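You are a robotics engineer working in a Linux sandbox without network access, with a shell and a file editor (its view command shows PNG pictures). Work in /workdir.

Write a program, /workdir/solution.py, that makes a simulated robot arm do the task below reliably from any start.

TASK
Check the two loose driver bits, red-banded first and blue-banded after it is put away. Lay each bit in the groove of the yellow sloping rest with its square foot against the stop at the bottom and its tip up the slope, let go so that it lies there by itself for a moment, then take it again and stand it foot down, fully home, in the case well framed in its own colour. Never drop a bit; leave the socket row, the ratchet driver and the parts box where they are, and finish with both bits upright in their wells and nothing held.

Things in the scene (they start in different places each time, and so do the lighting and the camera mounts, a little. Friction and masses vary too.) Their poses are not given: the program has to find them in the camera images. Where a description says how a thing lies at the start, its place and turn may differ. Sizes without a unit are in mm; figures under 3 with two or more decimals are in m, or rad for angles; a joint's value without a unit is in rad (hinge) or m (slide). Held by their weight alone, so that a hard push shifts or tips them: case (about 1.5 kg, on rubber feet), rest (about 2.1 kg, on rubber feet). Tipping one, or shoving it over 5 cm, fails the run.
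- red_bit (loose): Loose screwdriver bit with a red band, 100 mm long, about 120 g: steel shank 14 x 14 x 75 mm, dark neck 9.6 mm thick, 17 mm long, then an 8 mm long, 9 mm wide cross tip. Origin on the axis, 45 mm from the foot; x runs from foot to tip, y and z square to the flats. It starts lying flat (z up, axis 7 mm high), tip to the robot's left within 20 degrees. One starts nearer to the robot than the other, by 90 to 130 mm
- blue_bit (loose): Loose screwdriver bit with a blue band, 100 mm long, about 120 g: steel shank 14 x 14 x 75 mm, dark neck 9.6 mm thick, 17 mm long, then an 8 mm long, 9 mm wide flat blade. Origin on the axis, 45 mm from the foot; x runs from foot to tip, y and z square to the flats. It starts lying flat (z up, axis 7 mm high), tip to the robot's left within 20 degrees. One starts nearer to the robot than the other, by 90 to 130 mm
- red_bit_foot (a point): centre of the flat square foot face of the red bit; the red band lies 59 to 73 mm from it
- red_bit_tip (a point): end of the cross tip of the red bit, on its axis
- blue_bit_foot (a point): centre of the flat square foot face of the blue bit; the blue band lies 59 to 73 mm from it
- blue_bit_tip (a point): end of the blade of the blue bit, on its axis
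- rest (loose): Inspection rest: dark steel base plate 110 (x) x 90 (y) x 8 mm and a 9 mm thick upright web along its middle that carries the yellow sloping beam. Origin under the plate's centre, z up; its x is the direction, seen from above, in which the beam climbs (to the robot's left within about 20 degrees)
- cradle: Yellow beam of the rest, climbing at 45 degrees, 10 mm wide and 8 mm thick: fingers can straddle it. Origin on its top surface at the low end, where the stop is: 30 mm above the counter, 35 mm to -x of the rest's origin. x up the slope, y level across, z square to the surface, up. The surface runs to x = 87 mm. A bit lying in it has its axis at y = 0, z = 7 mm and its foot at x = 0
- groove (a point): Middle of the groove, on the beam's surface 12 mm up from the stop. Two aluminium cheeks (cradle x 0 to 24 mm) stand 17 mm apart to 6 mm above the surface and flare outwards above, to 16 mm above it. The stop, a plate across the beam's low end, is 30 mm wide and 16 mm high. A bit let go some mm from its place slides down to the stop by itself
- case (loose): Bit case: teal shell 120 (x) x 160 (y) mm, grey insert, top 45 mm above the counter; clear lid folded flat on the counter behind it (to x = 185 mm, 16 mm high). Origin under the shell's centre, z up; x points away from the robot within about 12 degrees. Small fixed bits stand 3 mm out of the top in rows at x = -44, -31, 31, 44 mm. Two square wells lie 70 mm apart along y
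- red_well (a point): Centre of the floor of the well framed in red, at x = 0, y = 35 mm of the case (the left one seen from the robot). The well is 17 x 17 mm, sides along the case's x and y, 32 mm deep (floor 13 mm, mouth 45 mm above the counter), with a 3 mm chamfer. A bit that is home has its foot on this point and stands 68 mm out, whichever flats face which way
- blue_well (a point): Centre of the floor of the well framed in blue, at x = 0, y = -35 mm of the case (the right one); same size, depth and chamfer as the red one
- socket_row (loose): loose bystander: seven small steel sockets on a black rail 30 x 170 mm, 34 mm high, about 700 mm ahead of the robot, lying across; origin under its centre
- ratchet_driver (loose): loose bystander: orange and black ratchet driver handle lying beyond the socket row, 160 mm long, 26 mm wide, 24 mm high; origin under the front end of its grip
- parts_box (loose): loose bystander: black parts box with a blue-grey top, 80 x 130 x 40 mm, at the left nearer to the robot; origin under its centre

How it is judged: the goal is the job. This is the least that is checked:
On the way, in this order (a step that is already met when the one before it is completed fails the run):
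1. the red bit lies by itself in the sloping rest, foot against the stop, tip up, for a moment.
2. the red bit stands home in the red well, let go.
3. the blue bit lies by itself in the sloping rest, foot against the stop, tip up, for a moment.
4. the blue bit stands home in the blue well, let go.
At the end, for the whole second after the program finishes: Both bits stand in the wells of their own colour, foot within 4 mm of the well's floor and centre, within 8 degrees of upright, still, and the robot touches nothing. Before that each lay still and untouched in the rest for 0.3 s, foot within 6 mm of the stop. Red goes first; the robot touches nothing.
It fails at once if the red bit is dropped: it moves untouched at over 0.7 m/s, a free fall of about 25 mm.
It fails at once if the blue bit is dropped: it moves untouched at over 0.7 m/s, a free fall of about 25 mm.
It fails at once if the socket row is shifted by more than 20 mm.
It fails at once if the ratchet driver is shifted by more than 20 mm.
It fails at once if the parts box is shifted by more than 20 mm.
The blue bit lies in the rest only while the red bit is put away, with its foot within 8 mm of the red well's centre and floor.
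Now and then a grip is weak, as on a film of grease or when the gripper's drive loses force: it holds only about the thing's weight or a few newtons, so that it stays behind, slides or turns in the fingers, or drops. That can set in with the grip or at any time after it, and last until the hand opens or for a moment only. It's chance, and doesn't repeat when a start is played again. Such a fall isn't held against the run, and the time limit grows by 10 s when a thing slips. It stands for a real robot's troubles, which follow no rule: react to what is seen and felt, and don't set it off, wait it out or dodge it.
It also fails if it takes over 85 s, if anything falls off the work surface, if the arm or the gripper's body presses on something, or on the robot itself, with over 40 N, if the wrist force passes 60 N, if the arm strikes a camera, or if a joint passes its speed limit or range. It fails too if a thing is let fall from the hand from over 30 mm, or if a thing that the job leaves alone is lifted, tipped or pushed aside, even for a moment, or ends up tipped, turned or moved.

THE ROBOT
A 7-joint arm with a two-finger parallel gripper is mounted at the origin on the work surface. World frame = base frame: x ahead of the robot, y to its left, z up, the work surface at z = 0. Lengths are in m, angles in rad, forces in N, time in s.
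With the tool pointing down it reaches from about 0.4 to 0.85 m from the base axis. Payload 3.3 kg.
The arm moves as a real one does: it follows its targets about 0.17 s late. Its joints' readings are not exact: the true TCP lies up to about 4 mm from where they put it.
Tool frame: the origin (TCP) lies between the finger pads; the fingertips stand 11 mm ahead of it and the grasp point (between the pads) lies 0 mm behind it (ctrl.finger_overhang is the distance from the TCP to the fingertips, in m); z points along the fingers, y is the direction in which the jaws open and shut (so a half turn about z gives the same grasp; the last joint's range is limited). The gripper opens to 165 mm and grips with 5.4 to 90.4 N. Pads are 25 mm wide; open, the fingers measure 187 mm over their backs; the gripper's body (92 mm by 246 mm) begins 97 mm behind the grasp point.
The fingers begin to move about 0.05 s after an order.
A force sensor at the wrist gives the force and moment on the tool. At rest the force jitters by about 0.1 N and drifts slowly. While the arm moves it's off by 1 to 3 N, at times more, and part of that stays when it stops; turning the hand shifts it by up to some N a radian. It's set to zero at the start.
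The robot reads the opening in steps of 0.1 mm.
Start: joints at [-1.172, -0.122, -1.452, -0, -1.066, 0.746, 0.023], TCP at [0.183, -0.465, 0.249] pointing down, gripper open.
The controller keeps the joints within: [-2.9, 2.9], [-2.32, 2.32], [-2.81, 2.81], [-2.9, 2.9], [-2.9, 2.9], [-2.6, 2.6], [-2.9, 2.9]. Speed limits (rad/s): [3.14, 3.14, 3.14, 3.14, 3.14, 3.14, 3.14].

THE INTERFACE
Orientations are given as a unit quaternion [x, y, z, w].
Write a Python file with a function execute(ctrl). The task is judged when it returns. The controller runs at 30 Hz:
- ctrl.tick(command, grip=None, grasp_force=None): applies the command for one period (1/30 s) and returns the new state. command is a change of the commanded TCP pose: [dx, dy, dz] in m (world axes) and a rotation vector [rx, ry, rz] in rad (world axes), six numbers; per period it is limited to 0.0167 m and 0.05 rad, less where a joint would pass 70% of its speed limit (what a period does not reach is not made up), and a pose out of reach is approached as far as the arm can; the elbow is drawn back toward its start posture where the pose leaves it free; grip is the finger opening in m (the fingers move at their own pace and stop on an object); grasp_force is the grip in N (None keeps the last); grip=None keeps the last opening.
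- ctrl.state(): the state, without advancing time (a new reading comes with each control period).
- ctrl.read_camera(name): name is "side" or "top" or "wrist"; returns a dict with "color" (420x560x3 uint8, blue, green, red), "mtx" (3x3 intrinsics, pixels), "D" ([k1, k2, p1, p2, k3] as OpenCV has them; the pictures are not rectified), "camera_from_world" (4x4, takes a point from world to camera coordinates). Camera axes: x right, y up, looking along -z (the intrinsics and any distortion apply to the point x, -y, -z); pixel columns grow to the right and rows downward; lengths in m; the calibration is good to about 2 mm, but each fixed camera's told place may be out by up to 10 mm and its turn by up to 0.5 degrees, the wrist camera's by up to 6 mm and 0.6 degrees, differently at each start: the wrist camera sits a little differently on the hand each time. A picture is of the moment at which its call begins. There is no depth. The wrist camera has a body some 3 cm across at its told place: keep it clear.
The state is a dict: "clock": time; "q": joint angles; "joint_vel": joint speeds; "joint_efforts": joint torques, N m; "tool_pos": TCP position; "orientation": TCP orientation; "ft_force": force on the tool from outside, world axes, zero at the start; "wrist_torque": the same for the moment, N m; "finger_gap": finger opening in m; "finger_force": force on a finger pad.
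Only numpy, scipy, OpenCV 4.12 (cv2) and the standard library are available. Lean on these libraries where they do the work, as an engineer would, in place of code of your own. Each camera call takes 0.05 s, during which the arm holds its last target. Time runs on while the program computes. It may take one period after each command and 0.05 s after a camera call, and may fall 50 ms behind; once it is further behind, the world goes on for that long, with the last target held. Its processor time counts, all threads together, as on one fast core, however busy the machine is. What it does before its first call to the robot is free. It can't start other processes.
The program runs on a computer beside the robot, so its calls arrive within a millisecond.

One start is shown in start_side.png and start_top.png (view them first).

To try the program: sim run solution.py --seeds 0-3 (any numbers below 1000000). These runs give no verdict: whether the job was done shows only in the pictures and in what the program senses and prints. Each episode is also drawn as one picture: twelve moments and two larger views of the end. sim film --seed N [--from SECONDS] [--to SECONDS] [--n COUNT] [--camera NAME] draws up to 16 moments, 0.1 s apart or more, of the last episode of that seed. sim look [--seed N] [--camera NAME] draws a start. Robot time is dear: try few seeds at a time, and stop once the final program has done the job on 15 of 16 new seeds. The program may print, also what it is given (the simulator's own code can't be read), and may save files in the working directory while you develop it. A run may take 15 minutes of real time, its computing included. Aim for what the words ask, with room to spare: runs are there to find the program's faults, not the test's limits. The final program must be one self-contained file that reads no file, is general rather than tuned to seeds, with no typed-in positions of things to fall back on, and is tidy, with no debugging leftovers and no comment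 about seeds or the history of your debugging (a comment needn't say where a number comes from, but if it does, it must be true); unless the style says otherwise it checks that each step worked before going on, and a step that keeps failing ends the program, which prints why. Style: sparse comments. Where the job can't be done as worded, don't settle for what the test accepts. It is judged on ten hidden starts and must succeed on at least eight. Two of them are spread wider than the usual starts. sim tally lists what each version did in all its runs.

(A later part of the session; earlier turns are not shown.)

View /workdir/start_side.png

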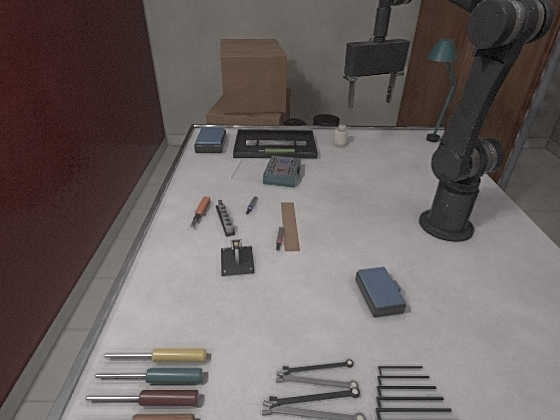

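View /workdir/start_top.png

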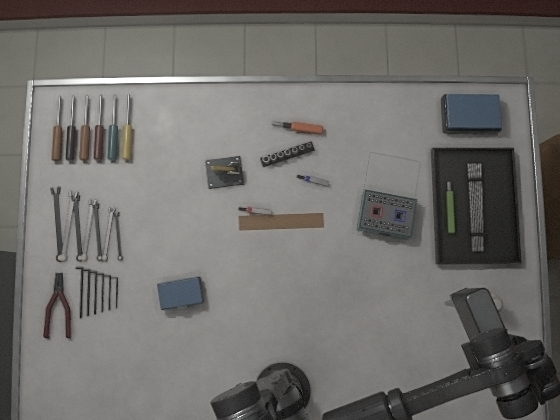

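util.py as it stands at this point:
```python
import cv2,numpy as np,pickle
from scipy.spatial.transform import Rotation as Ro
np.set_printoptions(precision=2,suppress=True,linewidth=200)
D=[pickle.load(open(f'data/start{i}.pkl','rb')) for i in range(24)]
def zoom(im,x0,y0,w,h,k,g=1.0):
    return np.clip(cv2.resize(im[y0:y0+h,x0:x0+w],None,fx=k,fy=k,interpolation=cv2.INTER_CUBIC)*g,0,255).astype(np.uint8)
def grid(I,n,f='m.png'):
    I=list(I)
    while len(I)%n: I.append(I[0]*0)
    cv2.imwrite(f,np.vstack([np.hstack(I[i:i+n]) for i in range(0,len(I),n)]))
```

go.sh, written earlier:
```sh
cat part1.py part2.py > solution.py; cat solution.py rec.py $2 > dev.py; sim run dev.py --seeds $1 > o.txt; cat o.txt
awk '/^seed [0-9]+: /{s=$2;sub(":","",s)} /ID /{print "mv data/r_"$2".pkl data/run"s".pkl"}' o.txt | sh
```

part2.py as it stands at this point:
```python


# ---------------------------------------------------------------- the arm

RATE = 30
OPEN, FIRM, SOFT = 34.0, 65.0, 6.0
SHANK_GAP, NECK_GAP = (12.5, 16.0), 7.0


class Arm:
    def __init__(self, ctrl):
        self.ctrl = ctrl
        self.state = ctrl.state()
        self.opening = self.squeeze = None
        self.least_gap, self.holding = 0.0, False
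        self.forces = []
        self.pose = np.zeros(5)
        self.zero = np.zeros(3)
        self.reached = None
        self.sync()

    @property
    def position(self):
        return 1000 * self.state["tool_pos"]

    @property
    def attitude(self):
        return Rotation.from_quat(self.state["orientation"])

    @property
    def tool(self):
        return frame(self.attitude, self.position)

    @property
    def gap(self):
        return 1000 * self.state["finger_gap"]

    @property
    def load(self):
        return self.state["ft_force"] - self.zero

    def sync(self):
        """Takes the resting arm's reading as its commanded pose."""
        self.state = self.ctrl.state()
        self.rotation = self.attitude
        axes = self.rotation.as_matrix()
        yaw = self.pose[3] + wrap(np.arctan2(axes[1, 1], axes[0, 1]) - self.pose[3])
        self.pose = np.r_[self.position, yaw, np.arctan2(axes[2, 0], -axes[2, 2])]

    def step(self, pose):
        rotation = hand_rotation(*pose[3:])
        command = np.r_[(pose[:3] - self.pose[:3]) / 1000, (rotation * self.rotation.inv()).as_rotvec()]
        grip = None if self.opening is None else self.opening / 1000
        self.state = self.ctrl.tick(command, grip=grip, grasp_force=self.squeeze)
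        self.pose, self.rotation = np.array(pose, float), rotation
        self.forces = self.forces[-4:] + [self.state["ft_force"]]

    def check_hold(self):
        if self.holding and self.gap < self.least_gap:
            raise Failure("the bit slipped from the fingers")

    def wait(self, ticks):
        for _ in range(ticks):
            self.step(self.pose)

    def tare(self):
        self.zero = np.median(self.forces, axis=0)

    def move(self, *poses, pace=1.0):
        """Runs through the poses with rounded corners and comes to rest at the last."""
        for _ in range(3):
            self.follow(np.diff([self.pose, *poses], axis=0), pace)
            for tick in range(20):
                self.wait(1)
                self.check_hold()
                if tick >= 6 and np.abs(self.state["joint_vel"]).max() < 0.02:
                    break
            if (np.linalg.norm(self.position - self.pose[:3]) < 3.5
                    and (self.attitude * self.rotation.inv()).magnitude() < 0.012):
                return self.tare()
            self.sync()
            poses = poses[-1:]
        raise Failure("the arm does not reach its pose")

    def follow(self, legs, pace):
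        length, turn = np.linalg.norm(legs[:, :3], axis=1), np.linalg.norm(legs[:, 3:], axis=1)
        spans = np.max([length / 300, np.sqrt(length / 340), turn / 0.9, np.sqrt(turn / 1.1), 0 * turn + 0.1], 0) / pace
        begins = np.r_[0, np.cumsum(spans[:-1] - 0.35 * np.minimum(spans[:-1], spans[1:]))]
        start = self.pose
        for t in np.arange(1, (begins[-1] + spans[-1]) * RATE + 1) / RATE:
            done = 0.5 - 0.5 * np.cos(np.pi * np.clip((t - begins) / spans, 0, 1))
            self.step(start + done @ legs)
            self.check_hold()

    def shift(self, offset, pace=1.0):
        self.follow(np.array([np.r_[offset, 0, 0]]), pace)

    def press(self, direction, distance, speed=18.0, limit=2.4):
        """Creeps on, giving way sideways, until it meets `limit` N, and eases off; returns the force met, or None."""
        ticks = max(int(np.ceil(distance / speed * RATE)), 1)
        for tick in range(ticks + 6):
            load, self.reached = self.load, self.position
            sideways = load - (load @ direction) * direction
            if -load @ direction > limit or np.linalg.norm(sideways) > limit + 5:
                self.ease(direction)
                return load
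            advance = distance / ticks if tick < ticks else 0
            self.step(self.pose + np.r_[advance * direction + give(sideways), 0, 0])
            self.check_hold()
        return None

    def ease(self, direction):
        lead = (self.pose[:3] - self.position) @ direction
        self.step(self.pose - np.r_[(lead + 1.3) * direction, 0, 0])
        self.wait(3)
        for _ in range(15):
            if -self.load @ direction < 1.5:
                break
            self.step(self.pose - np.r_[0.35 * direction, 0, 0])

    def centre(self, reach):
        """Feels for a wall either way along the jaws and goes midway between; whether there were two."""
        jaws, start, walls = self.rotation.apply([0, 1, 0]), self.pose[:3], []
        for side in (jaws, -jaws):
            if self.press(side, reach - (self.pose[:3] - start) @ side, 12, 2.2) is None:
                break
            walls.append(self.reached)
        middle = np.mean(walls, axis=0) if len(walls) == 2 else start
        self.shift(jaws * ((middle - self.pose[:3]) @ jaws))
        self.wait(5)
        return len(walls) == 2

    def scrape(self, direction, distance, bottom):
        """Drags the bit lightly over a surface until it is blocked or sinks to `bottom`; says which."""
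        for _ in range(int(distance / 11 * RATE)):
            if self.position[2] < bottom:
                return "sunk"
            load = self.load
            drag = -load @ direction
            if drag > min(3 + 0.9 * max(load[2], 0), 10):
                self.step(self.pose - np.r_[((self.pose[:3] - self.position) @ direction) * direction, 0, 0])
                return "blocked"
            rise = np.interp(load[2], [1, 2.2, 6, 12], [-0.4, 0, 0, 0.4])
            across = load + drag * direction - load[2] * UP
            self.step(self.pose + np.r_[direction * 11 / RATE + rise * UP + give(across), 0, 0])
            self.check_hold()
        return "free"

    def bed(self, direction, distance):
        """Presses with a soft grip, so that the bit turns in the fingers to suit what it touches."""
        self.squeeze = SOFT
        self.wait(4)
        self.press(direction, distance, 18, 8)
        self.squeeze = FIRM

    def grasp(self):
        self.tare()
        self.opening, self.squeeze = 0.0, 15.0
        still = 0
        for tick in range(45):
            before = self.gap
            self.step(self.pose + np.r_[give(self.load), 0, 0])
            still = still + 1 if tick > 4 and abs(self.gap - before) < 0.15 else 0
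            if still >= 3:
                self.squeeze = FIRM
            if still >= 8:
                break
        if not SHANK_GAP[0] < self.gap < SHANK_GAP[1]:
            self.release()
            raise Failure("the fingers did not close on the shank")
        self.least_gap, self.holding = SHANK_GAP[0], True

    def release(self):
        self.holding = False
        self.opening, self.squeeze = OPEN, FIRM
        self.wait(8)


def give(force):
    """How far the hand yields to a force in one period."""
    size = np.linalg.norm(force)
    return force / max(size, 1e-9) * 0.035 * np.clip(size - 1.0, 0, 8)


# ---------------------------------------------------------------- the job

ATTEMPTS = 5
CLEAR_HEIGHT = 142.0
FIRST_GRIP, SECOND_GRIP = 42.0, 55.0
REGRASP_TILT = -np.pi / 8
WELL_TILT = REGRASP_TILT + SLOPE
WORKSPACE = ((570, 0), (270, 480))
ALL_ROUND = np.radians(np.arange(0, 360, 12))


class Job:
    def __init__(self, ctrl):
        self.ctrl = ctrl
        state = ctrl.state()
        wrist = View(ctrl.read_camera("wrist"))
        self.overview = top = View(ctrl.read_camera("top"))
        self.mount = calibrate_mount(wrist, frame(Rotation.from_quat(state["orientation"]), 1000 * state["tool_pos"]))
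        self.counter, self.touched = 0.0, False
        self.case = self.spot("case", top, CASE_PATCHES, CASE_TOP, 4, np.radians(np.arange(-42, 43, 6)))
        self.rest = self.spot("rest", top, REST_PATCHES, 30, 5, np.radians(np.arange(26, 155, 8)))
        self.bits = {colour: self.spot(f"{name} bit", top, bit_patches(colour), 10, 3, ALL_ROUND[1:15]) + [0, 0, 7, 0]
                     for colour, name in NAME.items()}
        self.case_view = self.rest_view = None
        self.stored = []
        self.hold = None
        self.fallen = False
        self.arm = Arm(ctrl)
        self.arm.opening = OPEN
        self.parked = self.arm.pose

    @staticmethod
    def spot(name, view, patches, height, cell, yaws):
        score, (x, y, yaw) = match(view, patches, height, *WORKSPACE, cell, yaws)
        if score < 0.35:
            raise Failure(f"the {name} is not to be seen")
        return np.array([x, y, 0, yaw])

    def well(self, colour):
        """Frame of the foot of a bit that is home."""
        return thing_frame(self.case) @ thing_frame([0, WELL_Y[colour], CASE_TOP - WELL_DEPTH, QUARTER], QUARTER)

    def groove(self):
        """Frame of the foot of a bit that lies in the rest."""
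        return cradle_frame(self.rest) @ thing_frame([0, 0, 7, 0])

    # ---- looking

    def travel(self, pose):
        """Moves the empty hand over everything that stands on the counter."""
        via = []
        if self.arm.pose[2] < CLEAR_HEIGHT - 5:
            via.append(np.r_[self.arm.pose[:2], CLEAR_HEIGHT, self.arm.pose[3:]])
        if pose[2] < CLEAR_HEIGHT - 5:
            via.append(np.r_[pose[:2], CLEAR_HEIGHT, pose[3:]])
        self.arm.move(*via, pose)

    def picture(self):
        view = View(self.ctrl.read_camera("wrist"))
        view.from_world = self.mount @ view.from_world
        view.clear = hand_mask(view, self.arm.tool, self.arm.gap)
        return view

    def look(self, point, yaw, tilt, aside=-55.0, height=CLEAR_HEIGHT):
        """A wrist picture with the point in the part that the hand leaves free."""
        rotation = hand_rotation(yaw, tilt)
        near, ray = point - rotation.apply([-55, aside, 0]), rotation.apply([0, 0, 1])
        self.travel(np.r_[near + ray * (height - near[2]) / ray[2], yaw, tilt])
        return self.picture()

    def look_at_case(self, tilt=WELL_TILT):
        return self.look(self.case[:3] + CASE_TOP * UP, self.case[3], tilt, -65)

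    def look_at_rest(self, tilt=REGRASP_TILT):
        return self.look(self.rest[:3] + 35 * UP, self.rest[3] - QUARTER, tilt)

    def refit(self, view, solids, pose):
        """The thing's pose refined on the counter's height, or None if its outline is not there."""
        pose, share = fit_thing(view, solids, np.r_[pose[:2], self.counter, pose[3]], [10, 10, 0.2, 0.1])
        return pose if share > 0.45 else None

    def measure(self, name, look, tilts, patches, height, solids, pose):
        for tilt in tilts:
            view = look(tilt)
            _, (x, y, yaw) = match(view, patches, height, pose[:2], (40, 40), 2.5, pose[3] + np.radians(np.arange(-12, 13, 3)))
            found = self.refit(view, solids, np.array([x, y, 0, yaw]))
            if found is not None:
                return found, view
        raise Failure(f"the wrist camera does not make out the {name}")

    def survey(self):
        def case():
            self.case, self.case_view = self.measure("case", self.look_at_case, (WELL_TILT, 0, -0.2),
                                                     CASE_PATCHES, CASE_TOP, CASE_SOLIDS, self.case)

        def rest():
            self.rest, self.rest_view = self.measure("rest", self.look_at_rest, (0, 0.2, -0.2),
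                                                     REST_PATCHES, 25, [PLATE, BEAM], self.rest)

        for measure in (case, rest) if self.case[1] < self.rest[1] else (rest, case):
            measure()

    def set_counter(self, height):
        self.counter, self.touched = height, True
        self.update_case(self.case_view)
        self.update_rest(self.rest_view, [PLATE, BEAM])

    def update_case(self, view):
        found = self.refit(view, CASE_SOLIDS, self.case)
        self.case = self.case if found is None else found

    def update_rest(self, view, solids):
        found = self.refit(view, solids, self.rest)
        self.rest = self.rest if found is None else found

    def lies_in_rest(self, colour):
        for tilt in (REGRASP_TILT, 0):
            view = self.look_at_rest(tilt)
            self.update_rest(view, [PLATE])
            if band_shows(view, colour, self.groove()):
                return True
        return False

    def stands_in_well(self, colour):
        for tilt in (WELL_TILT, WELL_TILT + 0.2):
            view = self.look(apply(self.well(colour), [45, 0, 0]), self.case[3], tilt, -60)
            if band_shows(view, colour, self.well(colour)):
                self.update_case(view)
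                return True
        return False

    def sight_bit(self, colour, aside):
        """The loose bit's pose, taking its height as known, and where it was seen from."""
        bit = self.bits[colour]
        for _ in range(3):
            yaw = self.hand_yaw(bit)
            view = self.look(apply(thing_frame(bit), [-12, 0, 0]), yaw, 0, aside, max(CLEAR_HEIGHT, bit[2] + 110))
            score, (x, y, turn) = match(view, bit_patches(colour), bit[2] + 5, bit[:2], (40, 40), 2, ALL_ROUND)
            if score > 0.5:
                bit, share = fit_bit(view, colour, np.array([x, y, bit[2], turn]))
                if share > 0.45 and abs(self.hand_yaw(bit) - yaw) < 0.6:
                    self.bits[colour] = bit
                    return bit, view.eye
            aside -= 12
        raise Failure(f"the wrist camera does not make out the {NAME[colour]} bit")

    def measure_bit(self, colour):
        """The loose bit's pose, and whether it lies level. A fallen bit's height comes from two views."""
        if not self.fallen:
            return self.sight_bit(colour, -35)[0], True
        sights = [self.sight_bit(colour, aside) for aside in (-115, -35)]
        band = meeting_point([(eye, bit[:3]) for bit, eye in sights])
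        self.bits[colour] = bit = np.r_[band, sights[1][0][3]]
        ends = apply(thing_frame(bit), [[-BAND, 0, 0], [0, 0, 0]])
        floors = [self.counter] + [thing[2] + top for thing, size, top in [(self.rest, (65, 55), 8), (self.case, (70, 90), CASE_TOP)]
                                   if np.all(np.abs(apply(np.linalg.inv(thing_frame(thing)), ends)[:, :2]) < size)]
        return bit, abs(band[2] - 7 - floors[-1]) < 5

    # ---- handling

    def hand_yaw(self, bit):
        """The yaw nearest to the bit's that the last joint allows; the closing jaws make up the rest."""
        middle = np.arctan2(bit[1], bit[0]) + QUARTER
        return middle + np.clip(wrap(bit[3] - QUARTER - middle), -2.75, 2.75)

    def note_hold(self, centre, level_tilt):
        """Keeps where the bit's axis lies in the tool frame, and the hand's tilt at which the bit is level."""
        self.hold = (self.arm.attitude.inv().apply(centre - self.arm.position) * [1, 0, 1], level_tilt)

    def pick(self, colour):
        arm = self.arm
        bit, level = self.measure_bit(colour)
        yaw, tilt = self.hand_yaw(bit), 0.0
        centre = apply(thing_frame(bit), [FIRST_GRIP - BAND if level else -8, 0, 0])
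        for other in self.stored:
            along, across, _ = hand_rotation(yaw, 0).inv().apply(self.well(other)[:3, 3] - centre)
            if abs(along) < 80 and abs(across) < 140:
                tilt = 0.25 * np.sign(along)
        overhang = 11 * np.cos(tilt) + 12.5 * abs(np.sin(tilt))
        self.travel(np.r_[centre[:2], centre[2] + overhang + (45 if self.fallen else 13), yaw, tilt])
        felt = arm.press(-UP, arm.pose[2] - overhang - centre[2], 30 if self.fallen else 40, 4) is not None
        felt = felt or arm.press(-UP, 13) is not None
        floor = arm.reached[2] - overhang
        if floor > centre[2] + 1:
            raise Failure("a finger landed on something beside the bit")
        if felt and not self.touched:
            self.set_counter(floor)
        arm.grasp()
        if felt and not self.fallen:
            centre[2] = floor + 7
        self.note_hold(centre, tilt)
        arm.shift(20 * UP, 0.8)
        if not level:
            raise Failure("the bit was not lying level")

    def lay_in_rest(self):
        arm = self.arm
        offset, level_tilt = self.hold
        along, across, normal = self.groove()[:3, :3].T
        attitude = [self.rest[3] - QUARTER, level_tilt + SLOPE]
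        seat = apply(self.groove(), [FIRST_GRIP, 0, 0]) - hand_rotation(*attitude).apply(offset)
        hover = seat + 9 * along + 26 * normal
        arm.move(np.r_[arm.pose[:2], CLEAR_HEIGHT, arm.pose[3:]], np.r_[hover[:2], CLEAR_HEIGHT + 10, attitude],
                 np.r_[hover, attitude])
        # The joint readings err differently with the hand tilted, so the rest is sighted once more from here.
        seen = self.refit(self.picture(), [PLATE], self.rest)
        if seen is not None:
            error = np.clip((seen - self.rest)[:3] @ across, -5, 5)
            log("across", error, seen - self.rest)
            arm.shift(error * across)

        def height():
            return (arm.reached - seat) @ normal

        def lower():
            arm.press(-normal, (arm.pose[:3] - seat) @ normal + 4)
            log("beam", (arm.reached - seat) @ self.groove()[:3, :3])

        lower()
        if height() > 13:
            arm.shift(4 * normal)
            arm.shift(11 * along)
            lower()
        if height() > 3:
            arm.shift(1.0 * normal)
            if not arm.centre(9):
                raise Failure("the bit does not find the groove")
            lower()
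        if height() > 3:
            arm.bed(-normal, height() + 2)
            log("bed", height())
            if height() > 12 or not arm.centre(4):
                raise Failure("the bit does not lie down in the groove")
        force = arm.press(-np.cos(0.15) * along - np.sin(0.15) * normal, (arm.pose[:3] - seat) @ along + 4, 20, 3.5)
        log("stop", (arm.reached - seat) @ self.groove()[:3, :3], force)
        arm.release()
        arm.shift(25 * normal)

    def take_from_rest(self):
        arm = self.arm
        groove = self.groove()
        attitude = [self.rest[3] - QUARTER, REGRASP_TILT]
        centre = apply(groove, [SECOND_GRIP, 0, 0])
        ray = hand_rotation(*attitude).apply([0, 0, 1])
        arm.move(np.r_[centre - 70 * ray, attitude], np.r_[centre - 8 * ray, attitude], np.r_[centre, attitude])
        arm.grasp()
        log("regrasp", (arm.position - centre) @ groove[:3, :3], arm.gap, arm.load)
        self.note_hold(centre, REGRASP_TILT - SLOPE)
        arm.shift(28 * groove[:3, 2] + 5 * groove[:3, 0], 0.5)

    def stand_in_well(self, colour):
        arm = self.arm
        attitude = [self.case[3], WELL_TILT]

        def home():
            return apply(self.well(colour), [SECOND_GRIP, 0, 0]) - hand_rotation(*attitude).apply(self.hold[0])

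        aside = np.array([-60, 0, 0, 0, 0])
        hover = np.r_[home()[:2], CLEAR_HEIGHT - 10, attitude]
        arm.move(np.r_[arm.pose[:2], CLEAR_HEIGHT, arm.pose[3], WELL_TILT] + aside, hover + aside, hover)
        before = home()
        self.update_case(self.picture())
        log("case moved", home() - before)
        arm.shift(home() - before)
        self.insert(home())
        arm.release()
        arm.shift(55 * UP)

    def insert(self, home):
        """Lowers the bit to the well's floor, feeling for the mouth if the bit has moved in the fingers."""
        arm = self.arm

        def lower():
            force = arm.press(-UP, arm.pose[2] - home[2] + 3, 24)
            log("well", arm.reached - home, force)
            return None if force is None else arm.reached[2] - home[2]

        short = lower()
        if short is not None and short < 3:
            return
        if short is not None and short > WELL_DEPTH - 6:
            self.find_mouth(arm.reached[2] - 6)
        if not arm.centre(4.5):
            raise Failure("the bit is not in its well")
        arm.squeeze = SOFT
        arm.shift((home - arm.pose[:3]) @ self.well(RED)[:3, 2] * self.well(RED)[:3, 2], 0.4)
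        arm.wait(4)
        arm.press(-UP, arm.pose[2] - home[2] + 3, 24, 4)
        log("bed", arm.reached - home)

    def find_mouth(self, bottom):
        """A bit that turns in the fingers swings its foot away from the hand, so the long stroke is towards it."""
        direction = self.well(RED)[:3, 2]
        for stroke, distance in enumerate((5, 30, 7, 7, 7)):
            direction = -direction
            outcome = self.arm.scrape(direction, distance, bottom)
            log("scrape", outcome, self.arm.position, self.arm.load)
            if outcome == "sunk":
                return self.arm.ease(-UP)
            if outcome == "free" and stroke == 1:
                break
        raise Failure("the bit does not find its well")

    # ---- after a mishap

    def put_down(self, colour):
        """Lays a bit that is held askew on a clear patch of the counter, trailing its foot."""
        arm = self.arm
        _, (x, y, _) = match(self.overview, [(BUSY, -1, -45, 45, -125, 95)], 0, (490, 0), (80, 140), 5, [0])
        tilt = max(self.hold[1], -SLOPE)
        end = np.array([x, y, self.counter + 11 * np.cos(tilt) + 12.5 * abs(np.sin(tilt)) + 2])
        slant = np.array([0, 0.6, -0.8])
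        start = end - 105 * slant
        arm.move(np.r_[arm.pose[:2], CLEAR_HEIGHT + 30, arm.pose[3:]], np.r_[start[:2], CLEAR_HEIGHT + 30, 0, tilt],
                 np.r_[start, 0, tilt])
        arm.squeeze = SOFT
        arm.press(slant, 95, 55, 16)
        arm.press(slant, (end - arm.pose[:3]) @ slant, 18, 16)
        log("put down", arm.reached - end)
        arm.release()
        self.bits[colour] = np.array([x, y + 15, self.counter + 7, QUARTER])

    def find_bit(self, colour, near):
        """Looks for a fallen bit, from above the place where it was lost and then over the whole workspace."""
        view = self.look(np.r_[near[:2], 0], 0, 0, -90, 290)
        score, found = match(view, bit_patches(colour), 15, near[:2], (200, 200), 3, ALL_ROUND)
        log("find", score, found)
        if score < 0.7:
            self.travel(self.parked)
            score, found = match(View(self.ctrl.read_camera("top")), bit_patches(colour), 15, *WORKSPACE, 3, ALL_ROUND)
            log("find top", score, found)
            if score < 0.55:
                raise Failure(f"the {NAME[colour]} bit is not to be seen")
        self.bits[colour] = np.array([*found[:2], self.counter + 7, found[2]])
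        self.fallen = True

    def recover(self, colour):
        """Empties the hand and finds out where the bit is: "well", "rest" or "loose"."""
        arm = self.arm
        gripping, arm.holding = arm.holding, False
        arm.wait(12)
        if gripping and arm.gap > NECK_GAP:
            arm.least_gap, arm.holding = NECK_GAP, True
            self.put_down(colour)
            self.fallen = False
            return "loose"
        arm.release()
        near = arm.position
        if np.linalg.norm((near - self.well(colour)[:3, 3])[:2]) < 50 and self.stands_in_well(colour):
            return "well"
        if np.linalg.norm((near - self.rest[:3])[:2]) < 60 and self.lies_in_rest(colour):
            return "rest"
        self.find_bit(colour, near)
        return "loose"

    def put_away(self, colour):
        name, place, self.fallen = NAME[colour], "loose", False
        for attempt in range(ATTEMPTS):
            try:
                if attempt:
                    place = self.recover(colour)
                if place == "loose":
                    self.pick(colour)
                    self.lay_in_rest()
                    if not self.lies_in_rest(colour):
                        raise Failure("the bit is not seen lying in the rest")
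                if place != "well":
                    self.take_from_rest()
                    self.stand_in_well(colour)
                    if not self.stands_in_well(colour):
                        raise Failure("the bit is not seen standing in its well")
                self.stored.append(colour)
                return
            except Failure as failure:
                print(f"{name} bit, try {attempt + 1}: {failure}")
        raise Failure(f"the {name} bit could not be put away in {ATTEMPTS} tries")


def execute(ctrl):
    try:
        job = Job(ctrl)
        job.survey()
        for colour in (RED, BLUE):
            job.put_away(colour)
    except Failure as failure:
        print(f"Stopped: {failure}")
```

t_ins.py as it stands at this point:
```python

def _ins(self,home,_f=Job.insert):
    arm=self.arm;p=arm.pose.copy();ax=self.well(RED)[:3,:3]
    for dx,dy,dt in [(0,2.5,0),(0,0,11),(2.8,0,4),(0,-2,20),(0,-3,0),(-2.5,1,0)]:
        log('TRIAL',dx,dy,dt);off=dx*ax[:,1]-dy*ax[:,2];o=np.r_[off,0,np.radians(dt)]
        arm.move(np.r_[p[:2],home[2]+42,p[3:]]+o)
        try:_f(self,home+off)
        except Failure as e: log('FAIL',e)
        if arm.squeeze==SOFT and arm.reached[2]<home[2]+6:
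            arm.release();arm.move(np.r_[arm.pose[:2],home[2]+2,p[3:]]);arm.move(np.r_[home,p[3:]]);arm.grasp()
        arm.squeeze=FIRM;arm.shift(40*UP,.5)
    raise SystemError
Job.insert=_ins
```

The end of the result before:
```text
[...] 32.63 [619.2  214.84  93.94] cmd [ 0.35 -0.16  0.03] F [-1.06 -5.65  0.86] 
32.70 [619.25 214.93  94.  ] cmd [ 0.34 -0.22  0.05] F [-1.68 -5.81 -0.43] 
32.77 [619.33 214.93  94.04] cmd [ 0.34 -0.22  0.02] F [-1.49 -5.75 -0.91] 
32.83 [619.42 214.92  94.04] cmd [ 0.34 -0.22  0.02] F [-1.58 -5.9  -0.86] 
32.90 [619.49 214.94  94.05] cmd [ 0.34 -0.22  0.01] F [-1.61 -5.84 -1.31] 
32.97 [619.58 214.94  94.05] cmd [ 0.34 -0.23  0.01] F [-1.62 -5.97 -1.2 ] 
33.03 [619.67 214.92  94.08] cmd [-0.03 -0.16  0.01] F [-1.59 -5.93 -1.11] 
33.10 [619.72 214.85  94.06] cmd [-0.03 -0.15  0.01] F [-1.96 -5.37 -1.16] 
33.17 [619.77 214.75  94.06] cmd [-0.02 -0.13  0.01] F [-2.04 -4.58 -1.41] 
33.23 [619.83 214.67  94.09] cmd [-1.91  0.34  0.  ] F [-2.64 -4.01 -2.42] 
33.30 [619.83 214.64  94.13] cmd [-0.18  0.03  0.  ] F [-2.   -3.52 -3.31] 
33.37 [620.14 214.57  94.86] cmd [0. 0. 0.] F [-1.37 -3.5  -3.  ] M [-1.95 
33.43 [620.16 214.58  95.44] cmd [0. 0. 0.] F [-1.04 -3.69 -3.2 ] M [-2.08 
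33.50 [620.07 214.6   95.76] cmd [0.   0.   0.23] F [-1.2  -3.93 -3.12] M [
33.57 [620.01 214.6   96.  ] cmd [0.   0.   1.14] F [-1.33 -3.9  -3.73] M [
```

```bash
cd /workdir; cat > ed.py <<'E'
class Ed:
    def __init__(s,f): s.f=f;s.s=open(f).read()
    def cut(s,a,b,new):
        i=s.s.index(a);j=s.s.index(b,i) if b else len(s.s);s.s=s.s[:i]+new+s.s[j:];open(s.f,'w').write(s.s)
    def rep(s,a,b):
        assert a in s.s,a
        s.s=s.s.replace(a,b);open(s.f,'w').write(s.s)
E
python3 - <<'E'
from ed import *
e=Ed('part2.py')
e.cut("    def press(self","    def grasp",'''    def steer(self, line, axes):
        """Correction within the projection `axes`: gives way to a force, else holds on to `line` against joint friction."""
        yielded = give(axes @ self.load)
        line += yielded
        if yielded.any():
            return yielded
        offset = axes @ (self.pose[:3] - line)
        return np.clip(offset + 0.1 * axes @ (line - self.position), -2.5, 2.5) - offset

    def halt(self, direction, back=0.0):
        """Takes back the lead that the command has over the arm."""
        lead = (self.pose[:3] - self.position) @ direction
        self.step(self.pose - np.r_[(lead + back) * direction, 0, 0])

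    def press(self, direction, distance, speed=18.0, limit=2.4):
        """Creeps on until it meets `limit` N; whether it did."""
        ticks = max(int(np.ceil(distance / speed * RATE)), 1)
        line, sideways = self.pose[:3].copy(), np.eye(3) - np.outer(direction, direction)
        for tick in range(ticks + 6):
            self.reached = self.position
            if -self.load @ direction > limit or np.linalg.norm(sideways @ self.load) > 11:
                self.halt(direction, 0.6)
                return True
            advance = distance / ticks if tick < ticks else 0
            self.step(self.pose + np.r_[advance * direction + self.steer(line, sideways), 0, 0])
            self.check_hold()
        return False

    def ease(self, direction):
        for _ in range(15):
            if -self.load @ direction < 1.5:
                break
            self.step(self.pose - np.r_[0.35 * direction, 0, 0])

    def centre(self, reach):
        """Feels for a wall either way along the jaws and goes midway between; whether there were two."""
        jaws, start, walls = self.rotation.apply([0, 1, 0]), self.pose[:3], []
        for side in (jaws, -jaws):
            if not self.press(side, reach - (self.pose[:3] - start) @ side, 14, 3):
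                break
            walls.append(self.reached)
        middle = np.mean(walls, axis=0) if len(walls) == 2 else start
        self.shift(jaws * ((middle - self.pose[:3]) @ jaws))
        self.wait(4)
        return len(walls) == 2

    def scrape(self, direction, distance, bottom):
        """Drags the bit lightly over a level surface until it is blocked or sinks to `bottom`; says which."""
        line, across = self.scrape_line, np.cross(direction, UP)
        for tick in range(int(distance / 11 * RATE)):
            drag, weight = -self.load @ direction, self.load[2]
            if self.position[2] < bottom:
                self.halt(direction)
                return "sunk"
            if tick > 2 and drag > min(2.5 + 0.8 * max(weight, 0), 11):
                self.halt(direction)
                return "blocked"
            rise = np.interp(weight, [1, 2.2, 6, 12], [-0.35, 0, 0, 0.35])
            self.step(self.pose + np.r_[direction * 11 / RATE + rise * UP + self.steer(line, np.outer(across, across)), 0, 0])
            self.check_hold()
        self.halt(direction)
        return "free"

''')
e.rep("def scrape(self, direction, distance, bottom)","def scrape(self, line, direction, distance, bottom)")
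e.rep("line, across = self.scrape_line, np.cross(direction, UP)","across = np.cross(direction, UP)")
e.rep("40, 4) is not None","40, 4)");e.rep("arm.press(-UP, 13) is not None","arm.press(-UP, 13)")
e.rep("        arm.grasp()\n        if felt","        arm.ease(-UP)\n        arm.grasp()\n        if felt")
e.cut("        def lower():\n            arm.press(-normal","        arm.release()\n        arm.shift(25",'''        def lower(limit=2.4):
            arm.press(-normal, (arm.pose[:3] - seat) @ normal + 4, 20, limit)
            log("beam", (arm.reached - seat) @ self.groove()[:3, :3], arm.load)
            arm.ease(-normal)

        lower()
        if height() > 13:  # on top of the stop
            arm.shift(4 * normal)
            arm.shift(11 * along, 0.5)
            lower()
        if height() > 3:  # on a cheek
            if not arm.centre(10):
                raise Failure("the bit does not find the groove")
            lower()
        if height() > 3:  # askew in the fingers
            arm.squeeze = SOFT
            arm.wait(4)
            lower(8)
            arm.squeeze = FIRM
            if height() > 12 or not arm.centre(6):
                raise Failure("the bit does not lie down in the groove")
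        force = arm.press(-np.cos(0.12) * along - np.sin(0.12) * normal, (arm.pose[:3] - seat) @ along + 4, 20, 3.5)
        log("stop", (arm.reached - seat) @ self.groove()[:3, :3], force, arm.load)
''')
e.cut("    def insert(self","    # ---- after a mishap",'''    def insert(self, home):
        """Lowers the bit to the well's floor, feeling for the mouth if the bit has moved in the fingers."""
        arm = self.arm
        towards_hand = self.well(RED)[:3, 2]
        felt = arm.press(-UP, arm.pose[2] - home[2] + 3, 24)
        short = arm.reached[2] - home[2]
        log("well", arm.reached - home, felt, arm.load)
        if felt and short < 3:
            return
        if short > WELL_DEPTH - 6:
            self.find_mouth(home.copy(), towards_hand, arm.reached[2] - 6)
        # In a soft grip the well's walls turn the bit upright.
        arm.squeeze = SOFT
        arm.shift(((home - arm.pose[:3]) @ towards_hand) * towards_hand - 3 * UP, 0.35)
        arm.wait(4)
        arm.press(-UP, arm.pose[2] - home[2] + 3, 24, 5)
        arm.squeeze = FIRM
        arm.ease(-UP)
        log("bed", arm.reached - home, arm.load)
        if not arm.centre(7):
            raise Failure("the bit is not in its well")

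    def find_mouth(self, line, towards_hand, bottom):
        """A bit that turns in the fingers swings its foot away from the hand, so the long stroke is towards it."""
        for stroke, distance in enumerate((6, 34, 7, 7, 7)):
            outcome = self.arm.scrape(line, towards_hand * (1 if stroke % 2 else -1), distance, bottom)
            log("scrape", outcome, self.arm.position, self.arm.load)
            if outcome == "sunk":
                return
            if outcome == "free" and stroke == 1:
                break
        raise Failure("the bit does not find its well")

''')
E
cat > t_ins.py <<'E'

def _ins(self,home,_f=Job.insert):
    arm=self.arm;p=arm.pose.copy();ax=self.well(RED)[:3,:3]
    for dx,dy,dt in [(-2.5,1,0),(0,-3,0),(2.8,0,4),(0,0,11),(0,-2,22)]:
        log('TRIAL',dx,dy,dt);off=dx*ax[:,1]-dy*ax[:,2];o=np.r_[off,0,np.radians(dt)]
        arm.move(np.r_[p[:2],home[2]+42,p[3:]]+o)
        try:
            _f(self,home+off);log('OK')
            arm.release();arm.move(np.r_[home,p[3:]]);arm.grasp()
        except Failure as e: log('FAIL',e)
        arm.squeeze=FIRM;arm.shift(42*UP,.4)
    raise SystemError
Job.insert=_ins
E
sh go.sh 2-3 t_ins.py | grep -v '^      '
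```

```text
seed 2: ran (82.25 s, 0.58 s of it while the program computed)
  peaks (forces smoothed over 0.04 s; joint_speed as a share of its limit): {'wrist_N': 12.8, 'joint_speed': 0.52}
  printed:
    5.7 measure_bit (array([537.48,  15.64,   7.  ,   1.61]), True)
    8.1 set_counter -1.46 [613.68 187.42  -1.21  -0.18] [ 509.74 -252.34   -1.53    1.32]
    11.3 across -1.74 [ 0.23 -6.15  0.14  0.01]
    12.8 beam [ 9.36 -1.85  0.22] [-1.84 -3.89  5.88]
    13.8 stop [ 1.62 -0.55  4.51] True [0.58 0.18 4.26]
    16.3 lies_in_rest True [ 508.67 -252.89   -1.5     1.32]
    18.0 regrasp [ 1.71 -0.66 -0.73] 13.69 [-0.68 -0.08  3.14]
    21.5 case moved [ 0.25 -0.25 -0.1 ]
    21.6 TRIAL -2.5 1 0
    24.1 well [-0.38 -0.81  0.87] True [-4.5  -1.18  9.34]
    24.1 OK
    26.1 TRIAL 0 -3 0
    red bit, try 1: the arm does not reach its pose
    32.8 put down [-1.47 -1.33  0.95]
    35.0 measure_bit (array([ 408.83, -125.9 ,    5.53,    1.58]), True)
    40.4 across -2.67 [ 1.35 -5.53  0.1   0.01]
    42.1 beam [ 9.46 -2.25 -0.41] [-2.24 -4.42  6.92]
    42.9 stop [ 2.82 -1.57  2.74] True [2.24 1.89 5.64]
    45.4 lies_in_rest True [ 508.74 -252.67   -1.49    1.32]
    47.1 regrasp [-0.26 -1.05  0.65] 13.69 [-0.34  0.75  3.31]
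    50.6 case moved [0.13 0.06 0.01]
    50.7 TRIAL -2.5 1 0
    53.0 well [-0.46 -1.15  4.35] True [-2.13  0.25  2.03]
    54.2 bed [-0.42 -1.42 -2.75] [-2.58 -0.01  1.47]
    55.5 FAIL the bit is not in its well
    56.4 TRIAL 0 -3 0
    57.2 well [-0.35 -1.8  38.82] True [-2.05 -3.04  9.24]
    57.8 scrape free [619.44 224.3  105.22] [-0.5  -0.52  1.34]
    58.5 scrape blocked [621.76 220.3  100.02] [0.56 6.08 3.4 ]
    58.8 scrape sunk [621.12 220.99  98.95] [1.23 3.27 1.74]
    60.6 bed [-1.08 -0.22  8.92] [3.21 3.11 0.79]
    62.3 OK
    63.9 FAIL the arm does not reach its pose
    64.8 TRIAL 2.8 0 4
    67.5 well [-0.34  0.48 -1.04] False [-0.1   0.15  0.03]
    68.2 bed [ 0.03  1.28 -4.46] [ 0.24 -0.09  0.39]
    69.2 FAIL the bit is not in its well
    70.1 TRIAL 0 0 11
    72.9 well [ 0.53 -1.86 -1.06] False [-0.44  0.55  0.08]
    73.5 bed [-0.24  2.34 -4.44] [-0.29  0.53  0.3 ]
    74.5 FAIL the bit is not in its well
    75.4 TRIAL 0 -2 22
    78.3 well [-0.2   1.24 -1.08] False [-0.03 -0.15 -0.08]
    79.0 bed [ 0.58  0.53 -4.37] [ 0.04 -0.09  0.17]
    80.0 FAIL the bit is not in its well
    Traceback (most recent call last):
    SystemError
    
    ID 891252204
seed 3: ran (65.2 s, 0.73 s of it while the program computed)
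  peaks (forces smoothed over 0.04 s; joint_speed as a share of its limit): {'wrist_N': 19.55, 'joint_speed': 0.51}
  printed:
    6.7 measure_bit (array([482.32,  84.7 ,   6.99,   1.62]), True)
    9.4 set_counter -1.54 [ 591.75 -338.47   -1.27   -0.13] [418.26 311.93  -1.52   1.61]
    12.7 across -1.54 [ 1.33  4.83 -0.01  0.01]
    14.3 beam [ 8.97 -1.49 -0.71] [ -2.63 -13.69  14.05]
    15.3 stop [ 2.95 -1.95  5.22] True [0.35 0.79 3.2 ]
    17.9 lies_in_rest True [418.26 311.15  -1.56   1.62]
    19.6 regrasp [-0.07 -0.32 -2.02] 13.57 [ 0.15 -0.07  2.43]
    23.6 case moved [ 0.49 -0.06 -0.1 ]
    23.7 TRIAL -2.5 1 0
    24.8 well [ 0.01  0.79 32.38] True [-0.03  0.81  8.1 ]
    25.4 scrape free [ 599.84 -300.31   98.94] [ 0.02 -0.15  7.72]
    28.5 scrape free [ 595.65 -331.69   99.19] [0.79 1.73 4.7 ]
    28.5 FAIL the bit does not find its well
    29.4 TRIAL 0 -3 0
    30.6 well [-0.6  -0.79 32.3 ] True [-0.16  0.64 10.07]
    31.2 scrape free [ 596.38 -304.79   99.04] [-0.06 -0.77  2.98]
    31.8 scrape blocked [ 596.4  -304.73   97.  ] [1.77 6.02 1.73]
    32.2 scrape sunk [ 597.86 -303.77   92.23] [-0.36  0.47 -0.  ]
    34.3 bed [0.47 0.43 0.64] [0.46 1.77 5.61]
    35.6 OK
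    37.8 TRIAL 2.8 0 4
    39.0 well [ 0.81  1.2  30.65] True [ 0.01 -0.06  8.2 ]
    39.6 scrape free [ 595.21 -298.6    97.17] [ 0.23 -2.5   5.52]
    42.7 scrape free [ 589.84 -330.14   97.62] [-0.1   2.4   6.14]
    42.7 FAIL the bit does not find its well
    43.6 TRIAL 0 0 11
    45.0 well [ 0.81  1.31 30.62] True [-0.21 -0.26  8.23]
    45.5 scrape free [ 598.17 -299.9    97.25] [-1.63 -4.32  6.99]
    47.0 scrape blocked [ 595.85 -310.5    93.27] [0.54 5.42 3.11]
    47.4 scrape sunk [ 596.93 -309.35   90.83] [-0.1   1.2   0.79]
    49.6 bed [0.67 0.63 0.04] [-0.02  0.08  3.19]
    50.8 OK
    53.3 TRIAL 0 -2 22
    54.9 well [ 0.25  0.9  30.54] True [ 0.79 -1.07  6.86]
    55.5 scrape free [ 596.99 -302.25   96.96] [ 0.01 -2.84  6.75]
    57.5 scrape sunk [ 595.13 -320.89   90.53] [ 0.52  2.38 -0.  ]
    59.9 bed [0.48 0.54 0.79] [ 0.38 -0.23  5.84]
    61.2 OK
    Traceback (most recent call last):
    SystemError
    
    ID 751653975
seed 2 drawn, picture: /workdir/pics/film_62_2.png
seed 3 drawn, picture: /workdir/pics/film_62_3.png
2 run
```

```bash
cd /workdir; cat > sh2.py <<'E'
from util import *
import sys
sh,L=pickle.load(open(f'data/run{sys.argv[1]}.pkl','rb'));a,b=float(sys.argv[2]),float(sys.argv[3]);k=int(sys.argv[4])
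C=np.cumsum([c[:3] for s,c,g,f in L],0)*1e3;P=np.array([s['tool_pos'] for s,c,g,f in L])*1e3;C+=P[0]
R=Ro.from_quat(L[0][0]['orientation'])
for i,(s,c,g,f) in enumerate(L):
    R=Ro.from_rotvec(c[3:])*R
    if a<=s['clock']<=b and i%k==0: print('%.2f'%s['clock'],P[i],'lead',C[i]-P[i],'rot',(R*Ro.from_quat(s['orientation']).inv()).as_rotvec(degrees=True),'F',s['ft_force'],'%.1f'%(s['finger_gap']*1e3))
E
python3 sh2.py 3 24.5 26.6 2; echo; python3 sh2.py 2 24 28.5 5;echo;  python3 sh2.py 2 62.3 64 4; echo;python3 sh2.py 3 12.7 15.4 3
```

```text
24.50 [ 600.24 -299.64  105.12] lead [-1.33 -0.06 -6.44] rot [ 0.34  0.   -0.06] F [ 0.03 -0.23 -0.93] 13.6
24.57 [ 600.14 -299.77  103.56] lead [-1.3  -0.23 -6.46] rot [ 0.34 -0.01 -0.08] F [-0.02 -0.13 -1.08] 13.6
24.63 [ 600.09 -299.85  101.95] lead [-1.31 -0.42 -6.42] rot [ 0.33 -0.02 -0.09] F [ 0.16 -0.39 -1.4 ] 13.6
24.70 [ 600.   -300.05  100.31] lead [-1.28 -0.49 -6.37] rot [ 0.33 -0.03 -0.1 ] F [ 0.83 -0.62 -1.09] 13.6
24.77 [ 599.83 -300.4    98.95] lead [-1.13 -0.34 -6.58] rot [ 0.31 -0.02 -0.11] F [0.86 0.46 5.43] 13.6
24.83 [ 599.81 -300.51   98.88] lead [-1.05  0.13 -3.57] rot [ 0.29  0.02 -0.17] F [0.07 0.8  7.  ] 13.6
24.90 [ 599.79 -300.56   98.89] lead [-0.9   0.9  -3.28] rot [ 0.28  0.03 -0.16] F [0.12 1.05 6.29] 13.6
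24.97 [ 599.8  -300.56   98.91] lead [-0.79  1.63 -3.03] rot [ 0.28  0.03 -0.16] F [0.12 1.01 6.08] 13.6
25.03 [ 599.8  -300.56   98.9 ] lead [-0.68  2.35 -2.77] rot [ 0.28  0.02 -0.13] F [0.22 0.98 6.23] 13.6
25.10 [ 599.82 -300.55   98.89] lead [-0.58  3.06 -2.5 ] rot [ 0.28  0.   -0.09] F [0.1  0.94 6.81] 13.6
25.17 [ 599.86 -300.44   98.85] lead [-0.49  3.68 -2.1 ] rot [ 0.28 -0.01 -0.05] F [-0.24  0.1   7.55] 13.6
25.23 [ 599.92 -300.37   98.88] lead [-0.44  4.34 -1.72] rot [ 0.3  -0.04  0.09] F [-0.36  0.12  6.99] 13.6
25.30 [ 599.92 -300.37   98.9 ] lead [-0.35  5.06 -1.41] rot [ 0.32 -0.06  0.25] F [-0.31  0.08  6.37] 13.6
25.37 [ 599.84 -300.31   98.94] lead [-0.59  2.62 -1.3 ] rot [0.35 0.01 0.13] F [ 0.17 -0.28  5.7 ] 13.6
25.43 [ 599.81 -300.31   98.95] lead [-0.63  1.9  -1.17] rot [0.35 0.01 0.14] F [ 0.24 -0.23  5.32] 13.6
25.50 [ 599.81 -300.31   98.96] lead [-0.71  1.16 -1.04] rot [0.35 0.02 0.13] F [ 0.1  -0.39  4.93] 13.6
25.57 [ 599.79 -300.34   99.01] lead [-0.76  0.47 -1.01] rot [0.35 0.03 0.1 ] F [0.37 0.11 3.26] 13.6
25.63 [ 599.83 -300.29   99.12] lead [-0.87 -0.31 -1.11] rot [0.35 0.02 0.06] F [ 0.35 -0.53  1.05] 13.6
25.70 [ 599.83 -300.34   99.17] lead [-0.95 -0.99 -1.17] rot [ 0.33 -0.01  0.  ] F [ 0.33 -0.35 -0.05] 13.6
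25.77 [ 599.65 -300.68   99.23] lead [-0.85 -1.38 -1.51] rot [ 0.31 -0.04 -0.03] F [ 0.59  0.17 -0.7 ] 13.6
25.83 [ 599.33 -301.62   99.18] lead [-0.56 -1.18 -2.07] rot [ 0.31 -0.08 -0.03] F [ 0.2  -0.21 -1.1 ] 13.6
25.90 [ 599.23 -302.54   99.15] lead [-0.47 -1.   -2.74] rot [ 0.32 -0.08 -0.02] F [ 0.33 -0.32 -0.86] 13.6
25.97 [ 599.17 -303.29   99.07] lead [-0.44 -0.99 -3.21] rot [ 0.3  -0.07 -0.03] F [ 0.63  0.24 -0.61] 13.6
26.03 [ 599.12 -303.92   98.97] lead [-0.41 -1.09 -3.4 ] rot [ 0.29 -0.07 -0.04] F [0.12 0.64 0.72] 13.6
26.10 [ 599.06 -304.44   98.9 ] lead [-0.39 -1.31 -3.34] rot [ 0.26 -0.08 -0.06] F [0.56 2.14 1.25] 13.6
26.17 [ 599.08 -304.64   98.9 ] lead [-0.45 -1.84 -3.33] rot [ 0.21 -0.08 -0.09] F [0.49 2.71 1.96] 13.6
26.23 [ 599.09 -304.74   98.93] lead [-0.5  -2.48 -3.36] rot [ 0.12 -0.08 -0.11] F [0.32 3.04 1.66] 13.6
26.30 [ 599.1  -305.35   99.01] lead [-0.56 -2.6  -3.44] rot [ 0.1  -0.07 -0.1 ] F [0.3  2.39 3.07] 13.6
26.37 [ 599.07 -306.8    99.08] lead [-0.61 -1.88 -3.51] rot [ 0.18 -0.06 -0.06] F [0.4  1.7  3.46] 13.6
26.43 [ 599.08 -307.85   99.11] lead [-0.73 -1.56 -3.54] rot [ 0.21 -0.09  0.09] F [0.48 1.79 3.96] 13.6
26.50 [ 599.07 -308.34   99.13] lead [-0.85 -1.78 -3.56] rot [ 0.16 -0.08  0.1 ] F [0.2  2.2  3.84] 13.6
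26.57 [ 598.91 -308.98   99.11] lead [-0.84 -1.86 -3.53] rot [ 0.15 -0.06 -0.  ] F [0.54 2.28 4.68] 13.6

24.12 [622.77 222.12  69.15] lead [-0.84  1.43 -1.68] rot [ 0.28 -0.05  0.02] F [-3.08  0.27  2.49] 14.6
24.29 [624.55 222.09  69.24] lead [-2.62  1.46 -1.77] rot [0.28 0.2  0.05] F [ 0.19 -0.26  0.75] 33.0
24.46 [623.91 221.89  68.91] lead [-3.58  3.14 -2.91] rot [0.3  0.08 0.12] F [ 0.57 -0.42  0.42] 33.9
24.62 [621.96 221.76  67.77] lead [-1.63  3.27 -1.77] rot [ 0.33 -0.1   0.15] F [-0.12 -0.57 -0.09] 34.0
24.79 [621.34 222.42  68.14] lead [-1.01  2.62 -2.14] rot [ 0.33 -0.1   0.1 ] F [-0.21 -0.73 -0.16] 21.4
24.96 [621.02 222.99  68.24] lead [-0.69  2.04 -2.24] rot [ 0.34 -0.06  0.01] F [-0.06 -0.62 -1.03] 13.6
25.12 [620.8  223.38  68.28] lead [-0.47  1.65 -2.29] rot [ 0.34 -0.07 -0.01] F [-0.09 -0.36 -1.19] 13.6
25.29 [620.73 223.65  68.38] lead [-0.4   1.38 -1.81] rot [ 0.34 -0.06 -0.02] F [-0.23 -0.57 -1.47] 13.6
25.46 [620.52 223.73  69.11] lead [-0.2   1.31  3.76] rot [ 0.33 -0.07  0.03] F [-0.03 -0.56 -1.42] 13.6
25.62 [619.54 223.29  74.59] lead [0.79 1.74 9.44] rot [ 0.36 -0.2   0.03] F [-0.31 -0.68 -1.87] 13.6
25.79 [620.2  223.76  86.78] lead [0.12 1.28 9.43] rot [ 0.32 -0.12  0.01] F [-0.66 -0.57 -1.34] 13.6
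25.96 [620.86 223.86  99.05] lead [-0.54  1.18  6.15] rot [ 0.32 -0.04  0.01] F [-0.24 -0.74 -0.91] 13.6
26.12 [621.01 223.9  107.45] lead [-0.69  1.14  0.52] rot [ 0.32 -0.02 -0.  ] F [-0.68 -0.74 -0.97] 13.6
26.29 [620.27 223.81 110.08] lead [-0.47 -1.73 -2.08] rot [ 0.32 -0.06 -0.07] F [-0.65 -0.53 -1.57] 13.6
26.46 [619.84 223.38 110.76] lead [-0.05 -1.3  -2.76] rot [ 0.33 -0.03 -0.19] F [-0.47 -0.65 -1.53] 13.6
26.62 [620.29 220.88 111.01] lead [-0.66 -2.78 -3.38] rot [ 0.25  0.02 -0.22] F [-0.25 -0.37 -1.11] 13.6
26.79 [621.6  216.37 111.44] lead [-1.96  1.74 -3.81] rot [0.3  0.07 0.08] F [-0.48 -0.74 -0.72] 13.6
26.96 [621.48 215.24 111.16] lead [-4.01  6.97 -4.46] rot [0.34 0.13 0.52] F [-0.79 -0.51 -1.26] 13.6
27.12 [619.08 218.61 109.93] lead [-1.82  3.99 -3.32] rot [ 0.36 -0.    0.23] F [-0.46 -0.26 -1.79] 13.6
27.29 [617.24 222.32 109.4 ] lead [ 0.02  0.28 -2.79] rot [ 0.35 -0.06 -0.13] F [-0.68 -0.2  -1.19] 13.6
27.46 [616.77 221.96 108.84] lead [ 0.49  0.63 -2.23] rot [ 0.33 -0.23 -0.11] F [-0.56 -0.81 -1.37] 13.6
27.62 [616.93 221.94 108.82] lead [ 0.33  0.66 -2.21] rot [ 0.33 -0.16 -0.09] F [-0.31 -0.87 -1.23] 13.6
27.79 [617.04 221.94 109.07] lead [0.22 0.65 5.56] rot [ 0.32 -0.12 -0.08] F [-0.17 -0.72 -1.29] 13.6
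27.96 [615.53 221.78 119.53] lead [ 1.73  0.82 30.04] rot [ 0.33 -0.37 -0.02] F [-0.42 -0.21 -3.97] 13.6
28.12 [617.79 220.87 152.67] lead [-5.4  -8.25 16.53] rot [-1.11  0.24  0.26] F [-0.37 -0.2  -0.01] 13.6
28.29 [611.99 206.57 169.6 ] lead [-15.22 -26.01  -0.39] rot [-4.03  0.83  0.71] F [ 0.38 -0.05 -0.34] 13.6
28.46 [595.55 173.64 171.73] lead [-23.48 -43.78  -2.53] rot [-6.84  1.08  1.14] F [ 0.79  0.49 -1.54] 13.6

62.37 [617.8  217.8   78.84] lead [ 1.42  0.76 -3.6 ] rot [ 0.41  0.11 -0.14] F [-0.56 -5.68  1.23] 13.6
62.50 [617.55 221.38  79.19] lead [ 1.67 -2.82 -3.95] rot [ 0.16 -0.02 -0.17] F [-0.35 -0.36 -0.45] 30.0
62.63 [618.08 221.45  78.85] lead [ 1.2  -2.69 -4.49] rot [ 0.14 -0.02 -0.25] F [-0.45 -0.35 -0.47] 33.8
62.77 [619.3  219.92  76.95] lead [  0.79   1.33 -12.94] rot [ 0.2  -0.05 -0.14] F [-0.93 -0.42  0.07] 34.0
62.90 [622.16 219.    71.36] lead [-2.05  2.34 -7.7 ] rot [0.25 0.1  0.08] F [-0.03 -0.07 -0.68] 34.0
63.03 [621.92 218.14  67.76] lead [-1.8  3.2 -4.1] rot [ 0.3  -0.01  0.17] F [ 0.1  -0.43 -0.71] 34.0
63.17 [621.32 219.31  66.65] lead [-3.02  4.95 -4.3 ] rot [0.28 0.03 0.37] F [-0.08 -0.73 -0.07] 34.0
63.30 [619.49 222.21  65.49] lead [-1.19  2.05 -3.14] rot [ 0.3  -0.03  0.09] F [-0.86 -0.18 -0.86] 34.0
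63.43 [618.26 224.87  65.09] lead [ 0.04 -0.61 -2.74] rot [ 0.31 -0.05 -0.17] F [-0.53  1.01 -0.05] 34.0
63.57 [618.47 224.16  64.97] lead [ 1.68 -3.71 -1.26] rot [ 0.33 -0.08 -0.47] F [ 0.09 -0.43 -0.25] 34.0
63.70 [619.47 221.33  64.93] lead [ 0.67 -0.88 -1.22] rot [ 0.34 -0.08 -0.22] F [ 0.22 -0.17 -0.06] 34.0
63.83 [620.52 218.33  64.94] lead [-0.38  2.12 -1.23] rot [ 0.34 -0.09  0.08] F [-0.36 -0.2  -0.34] 34.0
63.97 [620.44 217.82  64.87] lead [-0.3   2.63  0.17] rot [ 0.35 -0.17  0.15] F [-0.48 -0.09 -0.33] 34.0

12.77 [420.62 284.08  89.24] lead [-1.41  2.21 -3.52] rot [0.39 0.13 0.12] F [ 0.09 -0.35 -1.23] 13.6
12.87 [420.45 284.27  88.71] lead [-0.06  2.57 -3.44] rot [0.36 0.07 0.11] F [-0.03 -0.35 -1.08] 13.6
12.97 [420.58 284.45  87.6 ] lead [-0.1   3.97 -3.57] rot [ 0.35 -0.02  0.13] F [ 0.25 -0.53 -1.59] 13.6
13.07 [420.87 285.65  86.67] lead [-0.37  4.44 -3.8 ] rot [ 0.34 -0.03  0.12] F [-0.01 -0.23 -1.53] 13.6
13.17 [421.21 287.34  85.92] lead [-0.8   4.34 -4.3 ] rot [0.33 0.02 0.07] F [-0.03 -0.38 -1.32] 13.6
13.27 [421.63 289.1   85.26] lead [-1.44  4.01 -5.03] rot [0.33 0.08 0.04] F [-0.05 -0.61 -1.54] 13.6
13.37 [421.52 290.75  84.07] lead [-1.65  3.64 -5.37] rot [0.33 0.09 0.02] F [ 0.19 -0.48 -1.  ] 13.6
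13.47 [420.94 292.23  82.43] lead [-1.32  3.42 -5.3 ] rot [0.34 0.06 0.01] F [ 0.43 -0.4  -1.24] 13.6
13.57 [420.47 293.58  80.75] lead [-0.95  3.35 -5.15] rot [0.34 0.02 0.02] F [-0.31 -0.33 -1.75] 13.6
13.67 [420.21 294.9   79.13] lead [-0.69  3.38 -5.01] rot [0.34 0.02 0.01] F [ 0.14 -0.37 -1.33] 13.6
13.77 [420.11 296.22  77.58] lead [-0.54  3.44 -4.91] rot [0.33 0.02 0.01] F [-0.38 -0.91 -1.02] 13.6
13.87 [420.1  297.58  76.08] lead [-0.48  3.5  -4.83] rot [0.33 0.02 0.01] F [-0.11 -0.63 -1.42] 13.6
13.97 [420.12 298.97  74.64] lead [-0.48  3.54 -4.79] rot [0.33 0.02 0.01] F [ 0.01 -0.42 -1.46] 13.6
14.07 [420.16 300.38  73.22] lead [-0.52  3.56 -4.77] rot [0.33 0.02 0.01] F [-0.52 -0.22 -1.16] 13.6
14.17 [420.17 301.81  71.82] lead [-0.56  3.57 -4.76] rot [0.33 0.02 0.01] F [-0.1  -0.26 -1.28] 13.6
14.27 [420.15 302.61  71.13] lead [-0.51  2.39 -3.66] rot [ 0.34 -0.01 -0.  ] F [ -2.43 -14.16  12.39] 13.6
14.37 [420.16 302.62  71.12] lead [-0.49  1.63 -2.91] rot [ 0.33 -0.01 -0.02] F [ -1.96 -14.98  13.15] 13.6
14.47 [420.16 302.57  71.12] lead [-0.46  0.94 -2.17] rot [ 0.33 -0.02 -0.01] F [ -1.98 -12.07  11.38] 13.6
14.57 [420.17 302.49  71.14] lead [-0.44  0.28 -1.45] rot [ 0.31 -0.01 -0.01] F [-1.72 -7.6   8.07] 13.6
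14.67 [420.17 302.42  71.17] lead [-0.4  -0.39 -0.74] rot [0.29 0.   0.  ] F [-0.51 -2.58  3.59] 13.6
14.77 [420.19 302.08  71.12] lead [-0.36 -1.36 -0.39] rot [ 0.29 -0.02  0.04] F [-0.11 -0.21 -1.35] 13.6
14.87 [419.52 301.54  71.52] lead [ 0.49 -3.21 -1.45] rot [ 0.25 -0.11  0.02] F [-0.17 -0.48 -1.2 ] 13.6
14.97 [419.17 300.47  71.45] lead [ 1.26 -4.31 -2.17] rot [ 0.26  0.02 -0.18] F [ 0.94  0.58 -1.48] 13.6
15.07 [419.4  297.78  71.43] lead [ 1.34 -2.73 -3.39] rot [ 0.29  0.01 -0.17] F [-0.15 -0.69 -1.56] 13.6
15.17 [420.4  295.14  71.27] lead [ 0.67 -1.08 -4.64] rot [ 0.32  0.07 -0.07] F [ 0.35  0.03 -0.57] 13.6
15.27 [420.85 294.36  70.95] lead [ 0.15  1.28 -2.53] rot [ 0.29  0.   -0.02] F [0.55 0.32 1.54] 13.6
15.37 [420.98 293.98  70.78] lead [ 0.02  1.66 -2.36] rot [ 0.29 -0.01 -0.03] F [ 0.69 -0.18 -0.22] 19.3
```

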